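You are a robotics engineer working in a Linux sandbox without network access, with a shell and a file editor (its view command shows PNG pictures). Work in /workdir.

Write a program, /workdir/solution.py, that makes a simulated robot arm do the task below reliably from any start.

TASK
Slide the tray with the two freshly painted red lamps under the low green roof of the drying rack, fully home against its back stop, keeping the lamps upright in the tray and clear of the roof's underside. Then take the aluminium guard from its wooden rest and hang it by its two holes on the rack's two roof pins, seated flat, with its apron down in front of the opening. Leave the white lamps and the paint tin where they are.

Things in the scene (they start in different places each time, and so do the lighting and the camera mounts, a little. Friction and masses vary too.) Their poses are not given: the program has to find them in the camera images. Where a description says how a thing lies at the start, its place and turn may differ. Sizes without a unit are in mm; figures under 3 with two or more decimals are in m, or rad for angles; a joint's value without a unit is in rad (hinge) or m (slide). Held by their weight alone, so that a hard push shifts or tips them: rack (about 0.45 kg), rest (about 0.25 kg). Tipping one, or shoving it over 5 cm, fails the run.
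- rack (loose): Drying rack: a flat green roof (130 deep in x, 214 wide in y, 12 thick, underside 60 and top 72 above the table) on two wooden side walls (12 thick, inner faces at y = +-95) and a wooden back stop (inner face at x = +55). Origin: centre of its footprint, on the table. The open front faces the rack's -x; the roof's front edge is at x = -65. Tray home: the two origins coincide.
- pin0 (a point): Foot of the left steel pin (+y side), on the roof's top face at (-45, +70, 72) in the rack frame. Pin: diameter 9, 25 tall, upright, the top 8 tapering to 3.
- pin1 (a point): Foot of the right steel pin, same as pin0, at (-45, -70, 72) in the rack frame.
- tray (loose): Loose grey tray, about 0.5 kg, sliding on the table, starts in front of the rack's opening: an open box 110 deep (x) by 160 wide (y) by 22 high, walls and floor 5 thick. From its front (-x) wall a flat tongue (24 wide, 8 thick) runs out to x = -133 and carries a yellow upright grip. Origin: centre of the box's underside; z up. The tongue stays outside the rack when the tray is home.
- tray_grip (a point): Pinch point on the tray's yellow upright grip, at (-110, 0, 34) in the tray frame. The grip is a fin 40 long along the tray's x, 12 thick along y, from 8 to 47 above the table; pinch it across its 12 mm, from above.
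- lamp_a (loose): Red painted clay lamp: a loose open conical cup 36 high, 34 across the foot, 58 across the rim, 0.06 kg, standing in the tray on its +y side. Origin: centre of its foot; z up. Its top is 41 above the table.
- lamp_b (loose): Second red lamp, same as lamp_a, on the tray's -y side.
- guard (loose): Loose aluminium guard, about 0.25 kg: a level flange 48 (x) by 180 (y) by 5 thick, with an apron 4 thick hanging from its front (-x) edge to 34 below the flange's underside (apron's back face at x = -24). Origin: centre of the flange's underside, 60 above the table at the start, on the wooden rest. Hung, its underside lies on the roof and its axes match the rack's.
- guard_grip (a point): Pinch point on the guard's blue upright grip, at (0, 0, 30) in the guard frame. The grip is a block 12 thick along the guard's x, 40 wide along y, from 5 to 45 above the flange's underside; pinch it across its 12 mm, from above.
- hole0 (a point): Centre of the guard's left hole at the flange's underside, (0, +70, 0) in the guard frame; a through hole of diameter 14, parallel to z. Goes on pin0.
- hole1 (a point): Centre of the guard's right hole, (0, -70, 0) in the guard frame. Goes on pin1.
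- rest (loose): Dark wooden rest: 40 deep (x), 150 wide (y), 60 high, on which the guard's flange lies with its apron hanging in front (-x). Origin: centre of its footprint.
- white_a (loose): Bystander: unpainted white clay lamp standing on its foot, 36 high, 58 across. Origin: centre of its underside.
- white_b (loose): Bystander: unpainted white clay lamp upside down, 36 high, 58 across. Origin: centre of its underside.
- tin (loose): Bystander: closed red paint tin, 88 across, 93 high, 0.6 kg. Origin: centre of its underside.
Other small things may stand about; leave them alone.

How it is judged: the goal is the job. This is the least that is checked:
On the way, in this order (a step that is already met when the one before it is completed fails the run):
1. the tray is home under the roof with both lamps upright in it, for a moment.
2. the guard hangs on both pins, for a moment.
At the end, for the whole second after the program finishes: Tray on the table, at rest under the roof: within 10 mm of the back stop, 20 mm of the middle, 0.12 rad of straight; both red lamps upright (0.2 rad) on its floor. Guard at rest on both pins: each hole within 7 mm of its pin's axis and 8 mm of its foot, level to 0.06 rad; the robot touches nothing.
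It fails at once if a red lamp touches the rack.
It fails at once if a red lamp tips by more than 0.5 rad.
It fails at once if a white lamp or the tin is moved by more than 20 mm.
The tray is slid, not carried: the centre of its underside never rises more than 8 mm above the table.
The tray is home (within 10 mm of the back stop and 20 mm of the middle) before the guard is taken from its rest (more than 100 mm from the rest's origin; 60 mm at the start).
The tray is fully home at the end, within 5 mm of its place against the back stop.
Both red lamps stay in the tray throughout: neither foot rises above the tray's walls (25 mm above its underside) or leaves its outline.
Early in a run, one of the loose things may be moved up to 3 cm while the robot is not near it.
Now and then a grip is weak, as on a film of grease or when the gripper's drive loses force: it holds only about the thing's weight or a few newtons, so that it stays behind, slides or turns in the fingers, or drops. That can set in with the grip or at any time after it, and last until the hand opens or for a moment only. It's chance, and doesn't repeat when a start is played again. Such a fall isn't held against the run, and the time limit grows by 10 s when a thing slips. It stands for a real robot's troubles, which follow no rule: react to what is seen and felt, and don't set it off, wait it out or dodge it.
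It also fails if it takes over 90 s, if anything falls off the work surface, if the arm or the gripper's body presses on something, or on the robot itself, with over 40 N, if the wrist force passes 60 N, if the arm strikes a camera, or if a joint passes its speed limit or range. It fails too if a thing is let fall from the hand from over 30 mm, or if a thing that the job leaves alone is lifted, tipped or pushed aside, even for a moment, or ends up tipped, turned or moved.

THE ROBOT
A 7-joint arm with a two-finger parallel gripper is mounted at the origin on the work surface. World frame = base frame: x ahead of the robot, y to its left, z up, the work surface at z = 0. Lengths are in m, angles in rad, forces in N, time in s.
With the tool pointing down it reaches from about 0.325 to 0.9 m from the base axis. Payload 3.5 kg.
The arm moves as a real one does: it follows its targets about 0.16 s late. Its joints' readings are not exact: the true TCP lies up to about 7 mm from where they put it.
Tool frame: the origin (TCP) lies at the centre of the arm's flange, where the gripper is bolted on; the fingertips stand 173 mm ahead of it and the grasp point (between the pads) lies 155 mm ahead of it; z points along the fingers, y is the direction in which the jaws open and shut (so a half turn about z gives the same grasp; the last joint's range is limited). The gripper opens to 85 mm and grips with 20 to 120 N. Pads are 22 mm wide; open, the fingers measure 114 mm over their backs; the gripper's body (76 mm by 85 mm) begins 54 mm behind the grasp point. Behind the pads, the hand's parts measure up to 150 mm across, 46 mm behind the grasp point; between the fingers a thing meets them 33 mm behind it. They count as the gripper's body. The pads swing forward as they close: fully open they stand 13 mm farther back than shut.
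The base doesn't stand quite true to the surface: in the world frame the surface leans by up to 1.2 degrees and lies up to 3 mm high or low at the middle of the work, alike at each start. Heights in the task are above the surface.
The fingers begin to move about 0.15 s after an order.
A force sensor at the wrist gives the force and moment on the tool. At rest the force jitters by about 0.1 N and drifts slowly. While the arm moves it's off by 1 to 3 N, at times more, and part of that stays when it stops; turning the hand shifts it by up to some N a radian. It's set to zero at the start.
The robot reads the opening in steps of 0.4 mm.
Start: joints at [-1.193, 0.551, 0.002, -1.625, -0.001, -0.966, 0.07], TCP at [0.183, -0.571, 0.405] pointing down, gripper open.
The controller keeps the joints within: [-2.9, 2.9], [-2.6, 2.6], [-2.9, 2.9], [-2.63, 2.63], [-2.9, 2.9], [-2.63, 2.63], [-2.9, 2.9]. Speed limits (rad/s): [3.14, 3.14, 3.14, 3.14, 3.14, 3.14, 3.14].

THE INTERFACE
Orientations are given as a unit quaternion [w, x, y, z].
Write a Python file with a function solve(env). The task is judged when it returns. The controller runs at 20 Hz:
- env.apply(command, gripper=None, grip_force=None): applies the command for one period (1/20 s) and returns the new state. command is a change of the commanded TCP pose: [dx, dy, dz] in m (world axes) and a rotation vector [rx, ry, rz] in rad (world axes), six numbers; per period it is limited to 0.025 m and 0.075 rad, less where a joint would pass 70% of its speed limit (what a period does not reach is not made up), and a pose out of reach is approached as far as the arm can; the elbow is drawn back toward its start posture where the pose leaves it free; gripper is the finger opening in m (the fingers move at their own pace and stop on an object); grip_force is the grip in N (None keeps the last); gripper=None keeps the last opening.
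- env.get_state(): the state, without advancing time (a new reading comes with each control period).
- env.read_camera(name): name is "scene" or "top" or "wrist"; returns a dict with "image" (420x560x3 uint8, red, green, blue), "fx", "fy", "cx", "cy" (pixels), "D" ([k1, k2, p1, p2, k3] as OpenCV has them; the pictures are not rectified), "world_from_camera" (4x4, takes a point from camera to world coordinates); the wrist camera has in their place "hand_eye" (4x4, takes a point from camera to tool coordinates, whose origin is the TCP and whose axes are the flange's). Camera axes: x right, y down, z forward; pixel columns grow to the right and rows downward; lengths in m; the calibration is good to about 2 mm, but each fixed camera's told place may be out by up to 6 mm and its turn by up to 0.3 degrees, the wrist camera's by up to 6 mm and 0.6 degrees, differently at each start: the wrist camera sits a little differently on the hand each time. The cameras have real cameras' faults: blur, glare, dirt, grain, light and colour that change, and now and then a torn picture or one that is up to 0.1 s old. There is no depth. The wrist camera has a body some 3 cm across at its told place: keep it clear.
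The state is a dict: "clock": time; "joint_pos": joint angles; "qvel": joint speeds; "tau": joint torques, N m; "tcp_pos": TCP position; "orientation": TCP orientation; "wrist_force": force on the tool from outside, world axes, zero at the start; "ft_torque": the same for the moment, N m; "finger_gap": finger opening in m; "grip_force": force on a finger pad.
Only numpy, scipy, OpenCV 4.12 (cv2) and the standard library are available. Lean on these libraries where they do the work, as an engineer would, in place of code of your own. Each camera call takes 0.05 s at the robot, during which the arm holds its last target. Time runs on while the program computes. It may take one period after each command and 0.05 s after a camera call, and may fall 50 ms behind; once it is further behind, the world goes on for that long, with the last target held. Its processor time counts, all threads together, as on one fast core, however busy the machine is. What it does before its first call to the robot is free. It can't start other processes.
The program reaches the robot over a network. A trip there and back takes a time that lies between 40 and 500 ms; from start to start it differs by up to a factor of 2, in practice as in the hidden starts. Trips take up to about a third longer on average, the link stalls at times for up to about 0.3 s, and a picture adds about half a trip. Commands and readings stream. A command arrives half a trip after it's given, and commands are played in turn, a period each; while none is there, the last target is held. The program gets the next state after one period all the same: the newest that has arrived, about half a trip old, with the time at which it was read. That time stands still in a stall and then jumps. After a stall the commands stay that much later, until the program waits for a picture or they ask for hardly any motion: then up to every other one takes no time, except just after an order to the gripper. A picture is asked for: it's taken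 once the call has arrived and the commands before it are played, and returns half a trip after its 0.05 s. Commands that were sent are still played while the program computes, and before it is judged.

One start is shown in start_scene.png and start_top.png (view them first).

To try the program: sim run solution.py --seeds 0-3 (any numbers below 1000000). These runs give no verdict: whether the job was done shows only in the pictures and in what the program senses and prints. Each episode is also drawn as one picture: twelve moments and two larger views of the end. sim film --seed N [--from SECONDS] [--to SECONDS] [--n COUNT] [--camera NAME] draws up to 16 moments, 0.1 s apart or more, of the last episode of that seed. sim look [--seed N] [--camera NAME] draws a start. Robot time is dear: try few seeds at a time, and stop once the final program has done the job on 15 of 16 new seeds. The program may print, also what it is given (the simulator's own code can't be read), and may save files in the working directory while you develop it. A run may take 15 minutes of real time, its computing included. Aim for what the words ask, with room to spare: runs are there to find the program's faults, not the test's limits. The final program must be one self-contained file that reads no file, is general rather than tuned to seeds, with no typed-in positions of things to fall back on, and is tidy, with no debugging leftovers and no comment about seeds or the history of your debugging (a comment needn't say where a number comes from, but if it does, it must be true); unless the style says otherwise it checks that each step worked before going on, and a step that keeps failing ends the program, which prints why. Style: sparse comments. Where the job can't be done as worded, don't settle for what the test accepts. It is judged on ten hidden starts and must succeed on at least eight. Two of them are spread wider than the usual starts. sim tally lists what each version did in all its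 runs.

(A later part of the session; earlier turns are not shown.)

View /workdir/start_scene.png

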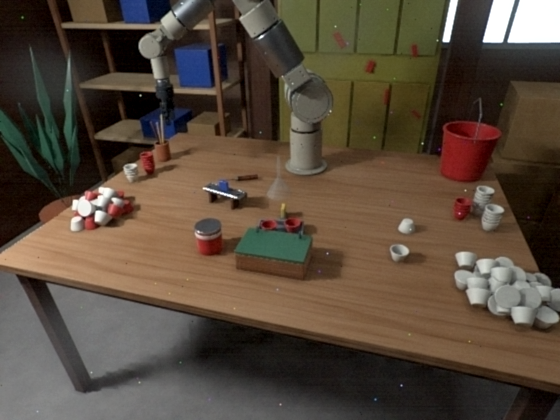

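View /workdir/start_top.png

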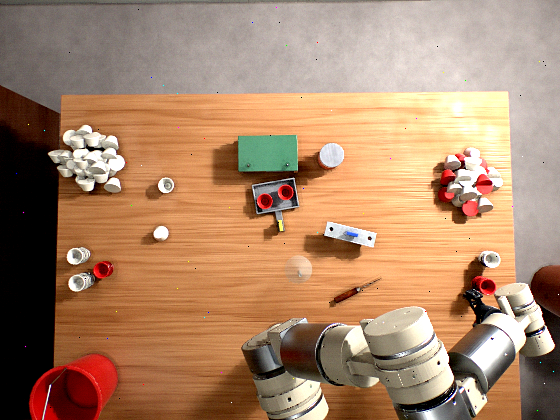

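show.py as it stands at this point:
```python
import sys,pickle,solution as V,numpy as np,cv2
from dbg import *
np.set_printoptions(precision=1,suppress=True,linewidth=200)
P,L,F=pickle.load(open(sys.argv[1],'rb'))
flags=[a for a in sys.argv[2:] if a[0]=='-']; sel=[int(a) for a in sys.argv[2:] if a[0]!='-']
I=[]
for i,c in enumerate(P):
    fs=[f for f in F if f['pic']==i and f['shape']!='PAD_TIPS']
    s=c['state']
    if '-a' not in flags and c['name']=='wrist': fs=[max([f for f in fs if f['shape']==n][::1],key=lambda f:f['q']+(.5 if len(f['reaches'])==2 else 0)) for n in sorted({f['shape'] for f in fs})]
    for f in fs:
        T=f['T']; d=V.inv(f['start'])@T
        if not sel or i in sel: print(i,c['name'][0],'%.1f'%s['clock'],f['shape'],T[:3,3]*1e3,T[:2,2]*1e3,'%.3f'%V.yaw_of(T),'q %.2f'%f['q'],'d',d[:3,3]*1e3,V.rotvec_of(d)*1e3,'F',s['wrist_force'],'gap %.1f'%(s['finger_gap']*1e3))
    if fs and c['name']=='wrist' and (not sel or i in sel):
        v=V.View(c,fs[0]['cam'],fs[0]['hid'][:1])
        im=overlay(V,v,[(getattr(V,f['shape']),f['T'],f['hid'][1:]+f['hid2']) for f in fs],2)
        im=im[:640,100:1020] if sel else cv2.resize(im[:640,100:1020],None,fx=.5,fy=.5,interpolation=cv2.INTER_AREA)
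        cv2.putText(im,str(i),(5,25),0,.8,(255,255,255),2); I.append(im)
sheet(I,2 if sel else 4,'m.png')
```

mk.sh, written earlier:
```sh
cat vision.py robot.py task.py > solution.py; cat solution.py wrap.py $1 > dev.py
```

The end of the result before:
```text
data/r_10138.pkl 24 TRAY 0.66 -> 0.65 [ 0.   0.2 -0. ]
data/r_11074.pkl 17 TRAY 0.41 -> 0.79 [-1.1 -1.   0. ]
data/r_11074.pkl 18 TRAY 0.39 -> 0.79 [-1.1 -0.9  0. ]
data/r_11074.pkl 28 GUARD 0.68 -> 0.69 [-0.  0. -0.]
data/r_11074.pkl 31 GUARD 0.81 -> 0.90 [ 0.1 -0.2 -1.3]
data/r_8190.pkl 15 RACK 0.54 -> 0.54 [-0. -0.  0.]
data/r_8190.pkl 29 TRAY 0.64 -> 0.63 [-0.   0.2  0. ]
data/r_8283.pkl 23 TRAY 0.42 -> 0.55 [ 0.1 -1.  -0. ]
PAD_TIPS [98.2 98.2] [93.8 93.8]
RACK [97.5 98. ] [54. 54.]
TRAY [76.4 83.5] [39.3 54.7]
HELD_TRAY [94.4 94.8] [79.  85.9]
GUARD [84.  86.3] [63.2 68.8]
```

```bash
cd /workdir; cat > inj.py <<'E'

# ---- fault injection (development only)
_ap=_Env.apply; INJ=dict(n=0,grips=0,done=False,left=0,strides=0)
def _apply(s,c,g=None,f=None):
    st=s.e.get_state(); p=st['tcp_pos']; held=.008<st['finger_gap']<.016 and st['grip_force']>20
    if not INJ['done'] and held and WHEN(p,st,np.array(c)): INJ.update(done=True,left=LEN); print('inject',st['clock'],p)
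    if INJ['left']>0 and g is None:
        INJ['left']-=1; g=WIDE if INJ['left'] else 0.0
    return _ap(s,c,g,f)
_Env.apply=_apply
E
mk(){ (cat inj.py; echo "$2") > i.py; sh mk.sh i.py; cp dev.py dev_$1.py; }
mk a "LEN=6;WIDE=.016;WHEN=lambda p,st,c:p[2]>.32 and p[1]>-.2"
mk b "LEN=6;WIDE=.016;WHEN=lambda p,st,c:p[2]>.32 and p[1]>0 and abs(c).max()==0"
mk c "LEN=22;WIDE=.014;WHEN=lambda p,st,c:p[2]<.2 and st['clock']>13.5 and c[0]>.0002"
sim run dev_a.py --seeds 25; sim run dev_b.py --seeds 27; sim run dev_c.py --seeds 28
```

```text
seed 25: ran (57.22 s, 1.46 s of it while the program computed)
  peaks (forces smoothed over 0.04 s; joint_speed as a share of its limit): {'wrist_N': 14.15, 'joint_speed': 0.67}
  printed:
    inject 33.6417 [ 0.63654031 -0.19408084  0.33124171]
    35.8 s, hanging the guard: the guard slipped out of the fingers
    done: tray -0.4 mm from the back stop, 0.3 mm aside, turned -0.009 rad; holes [[2.5, -0.2, 1.1], [1.9, -0.2, 2.0]] mm from the pins' feet
    end 55.7833
    data/r_7606.pkl
seed 25 drawn, picture: /workdir/pics/film_23_25.png
1 run
seed 27: ran (43.65 s, 0.8 s of it while the program computed)
  peaks (forces smoothed over 0.04 s; joint_speed as a share of its limit): {'wrist_N': 17.33, 'joint_speed': 0.28}
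  printed:
    done: tray 0.2 mm from the back stop, -2.8 mm aside, turned -0.013 rad; holes [[0.9, 0.0, 1.5], [0.5, 0.0, 1.7]] mm from the pins' feet
    end 42.2167
    data/r_10963.pkl
seed 27 drawn, picture: /workdir/pics/film_24_27.png
1 run
seed 28: ran (13.36 s, 2.34 s of it while the program computed)
  peaks (forces smoothed over 0.04 s; joint_speed as a share of its limit): {'wrist_N': 1.04, 'joint_speed': 0.27}
  printed:
    5.2 s, sliding the tray home: the rack or the tray is not where it should be seen
    7.6 s, sliding the tray home: the rack or the tray is not where it should be seen
    9.7 s, sliding the tray home: the rack or the tray is not where it should be seen
    11.8 s, sliding the tray home: the rack or the tray is not where it should be seen
    stopped: sliding the tray home keeps failing: the rack or the tray is not where it should be seen
    end 11.9917
    data/r_10928.pkl
seed 28 drawn, picture: /workdir/pics/film_25_28.png
1 run
```

View /workdir/pics/film_23_25.png

```bash
cd /workdir; python3 show.py data/r_7606.pkl | tail -14; python3 show.py data/r_7606.pkl 21 22 23 24 25 26 27 28 > /dev/null; cp m.png m0.png; python3 show.py data/r_10928.pkl | head -8;  python3 show.py data/r_10928.pkl 4 5 >/dev/null
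```

View /workdir/m.png

View /workdir/m0.png

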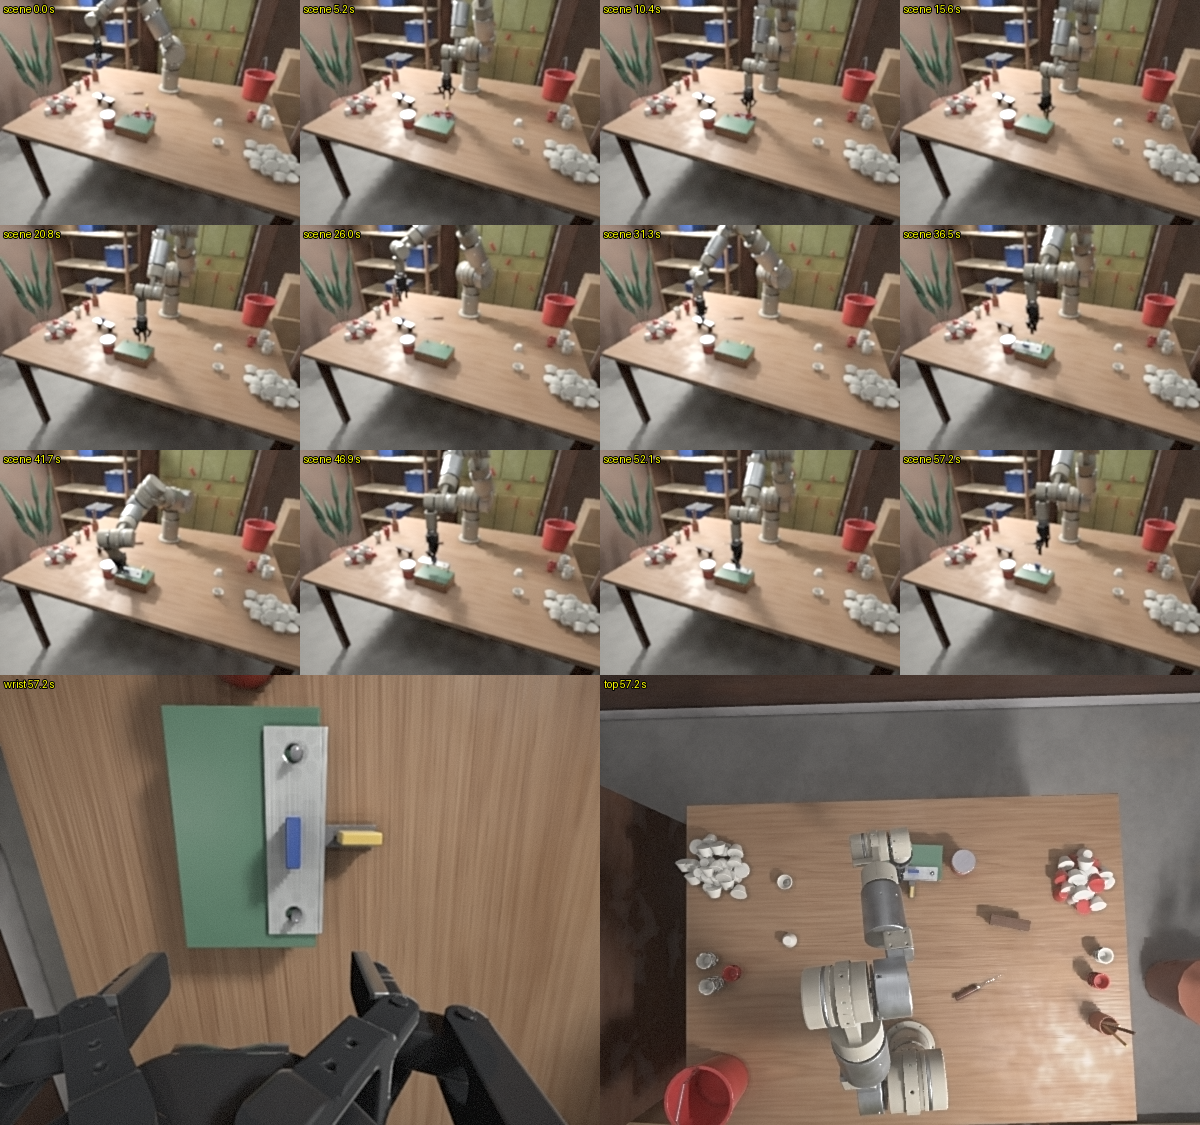

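```text
21 w 27.4 GUARD [ 453.3 -402.6   57.8] [0.1 0.7] -0.218 q 0.78 d [-0.3  0.8 -0.5] [-0.7 -0.  -0.1] F [-0.2  0.2  0.2] gap 34.1
22 w 31.0 GUARD [ 453.7 -402.5   67.9] [0.9 0.3] -0.221 q 0.80 d [-0.  -0.   0.3] [-0.1  0.1 -3.1] F [-0.3 -0.2 -2.5] gap 11.3
23 w 35.1 GUARD [698.2 -39.  115.2] [-2.9 85.4] 0.062 q 0.59 d [  0.5   2.9 -32. ] [-85.2  -2.1 120.9] F [-0.2  0.2  0.3] gap 0.0
23 w 35.1 RACK [695.1 -44.   -2.4] [-0.4  1.8] -0.071 q 0.73 d [-2.1 -2.3  0.2] [ -1.8   0.  -12.3] F [-0.2  0.2  0.3] gap 0.0
24 w 37.7 GUARD [715.9 -84.3  85.5] [558.1  53.3] 0.061 q 0.83 d [-24.3  -3.4  27.9] [-36.8 594.1  64.8] F [0.1 0.3 0.3] gap 70.1
25 w 40.4 GUARD [715.9 -83.2  87.2] [546.1  40.6] 0.064 q 0.89 d [-0.9  1.1  1.4] [ 11.9 -15.4   2.4] F [-0.2  0.2  0.4] gap 34.1
26 w 44.2 GUARD [714.8 -82.9  97.3] [545.9  40.9] 0.066 q 0.90 d [-0.2  0.   1.3] [-0.3 -0.   1.5] F [ 0.2  0.1 -2.2] gap 11.3
27 w 46.7 GUARD [695.1 -44.  146.5] [0.1 2. ] -0.075 q 0.79 d [-0.  -0.   0.8] [-0.2  0.1 -3.2] F [-0.1  0.5 -2.5] gap 11.3
27 w 46.7 RACK [695.  -44.3  -2.6] [0.4 2.7] -0.070 q 1.00 d [-0.1 -0.3 -0.2] [-1.   0.7  1. ] F [-0.1  0.5 -2.5] gap 11.3
28 w 48.8 GUARD [649.3 -40.7 101.9] [-0.   2.9] -0.068 q 0.74 d [-0.  -0.   0.5] [-0.1  0.   2. ] F [-0.1  0.1 -2.3] gap 11.3
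28 w 48.8 RACK [695.6 -43.7  -2.6] [0.4 2.9] -0.067 q 0.97 d [0.6 0.6 0. ] [-0.2 -0.   3.5] F [-0.1  0.1 -2.3] gap 11.3
29 w 55.7 GUARD [652.7 -42.1  71.1] [-3.2 10.6] -0.071 q 0.82 d [ 2.1 -1.4  1.7] [-7.5 -4.2 -4.4] F [-0.1  0.3  0.2] gap 84.9
29 w 55.7 RACK [695.4 -45.1  -2.4] [-0.1  3.6] -0.067 q 1.00 d [-0.1 -1.3  0.2] [-0.7 -0.5 -0.3] F [-0.1  0.3  0.2] gap 84.9
29 w 55.7 TRAY [695.8 -44.7  -2.4] [-0.1  3.6] -0.076 q 0.83 d [-1.5 -1.7  0. ] [-0.  -0.  -4.9] F [-0.1  0.3  0.2] gap 84.9
4 w 4.3 RACK [653.3 232.6  -5.3] [-0.1  0.2] -0.193 q 0.99 d [ 0.7  0.3 -5.3] [-0.1 -0.1 31.1] F [0.1 0.6 0.1] gap 70.1
4 w 4.3 TRAY [464.8 291.5  -5.4] [-0.1  0.2] -0.988 q 0.09 d [-1.1  2.  -0. ] [ -0.   -0.  -88.8] F [0.1 0.6 0.1] gap 70.1
5 w 4.8 RACK [653.2 232.2  -5.4] [-0.1  0.2] -0.195 q 0.98 d [ 0.7 -0.2 -5.4] [-0.1 -0.2 29.7] F [0.2 0.8 0.4] gap 70.1
5 w 4.8 TRAY [464.1 291.3  -5.5] [-0.1  0.2] -0.966 q 0.10 d [-3.5  3.2  0. ] [ -0.    0.  -64.9] F [0.2 0.8 0.4] gap 70.1
6 w 5.2 RACK [653.1 232.3  -5.3] [-0.   0.1] -0.194 q 0.98 d [ 0.7 -0.  -5.3] [-0.1 -0.  30.1] F [0.3 0.9 0.3] gap 70.1
6 w 5.2 TRAY [464.8 291.   -5.4] [-0.   0.1] -0.970 q 0.09 d [-2.8  3.5  0. ] [ -0.   -0.  -69.8] F [0.3 0.9 0.3] gap 70.1
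8 w 6.7 RACK [652.2 232.   -3.8] [-0.2  0.1] -0.195 q 1.00 d [-0.2 -0.5 -3.8] [ -0.1  -0.2 -20. ] F [ 0.2  0.7 -0. ] gap 70.1
8 w 6.7 TRAY [487.  228.1  -3.9] [-0.2  0.1] 0.003 q 0.36 d [-3.4  1.5 -0.1] [ 0.  -0.  56.5] F [ 0.2  0.7 -0. ] gap 70.1
```

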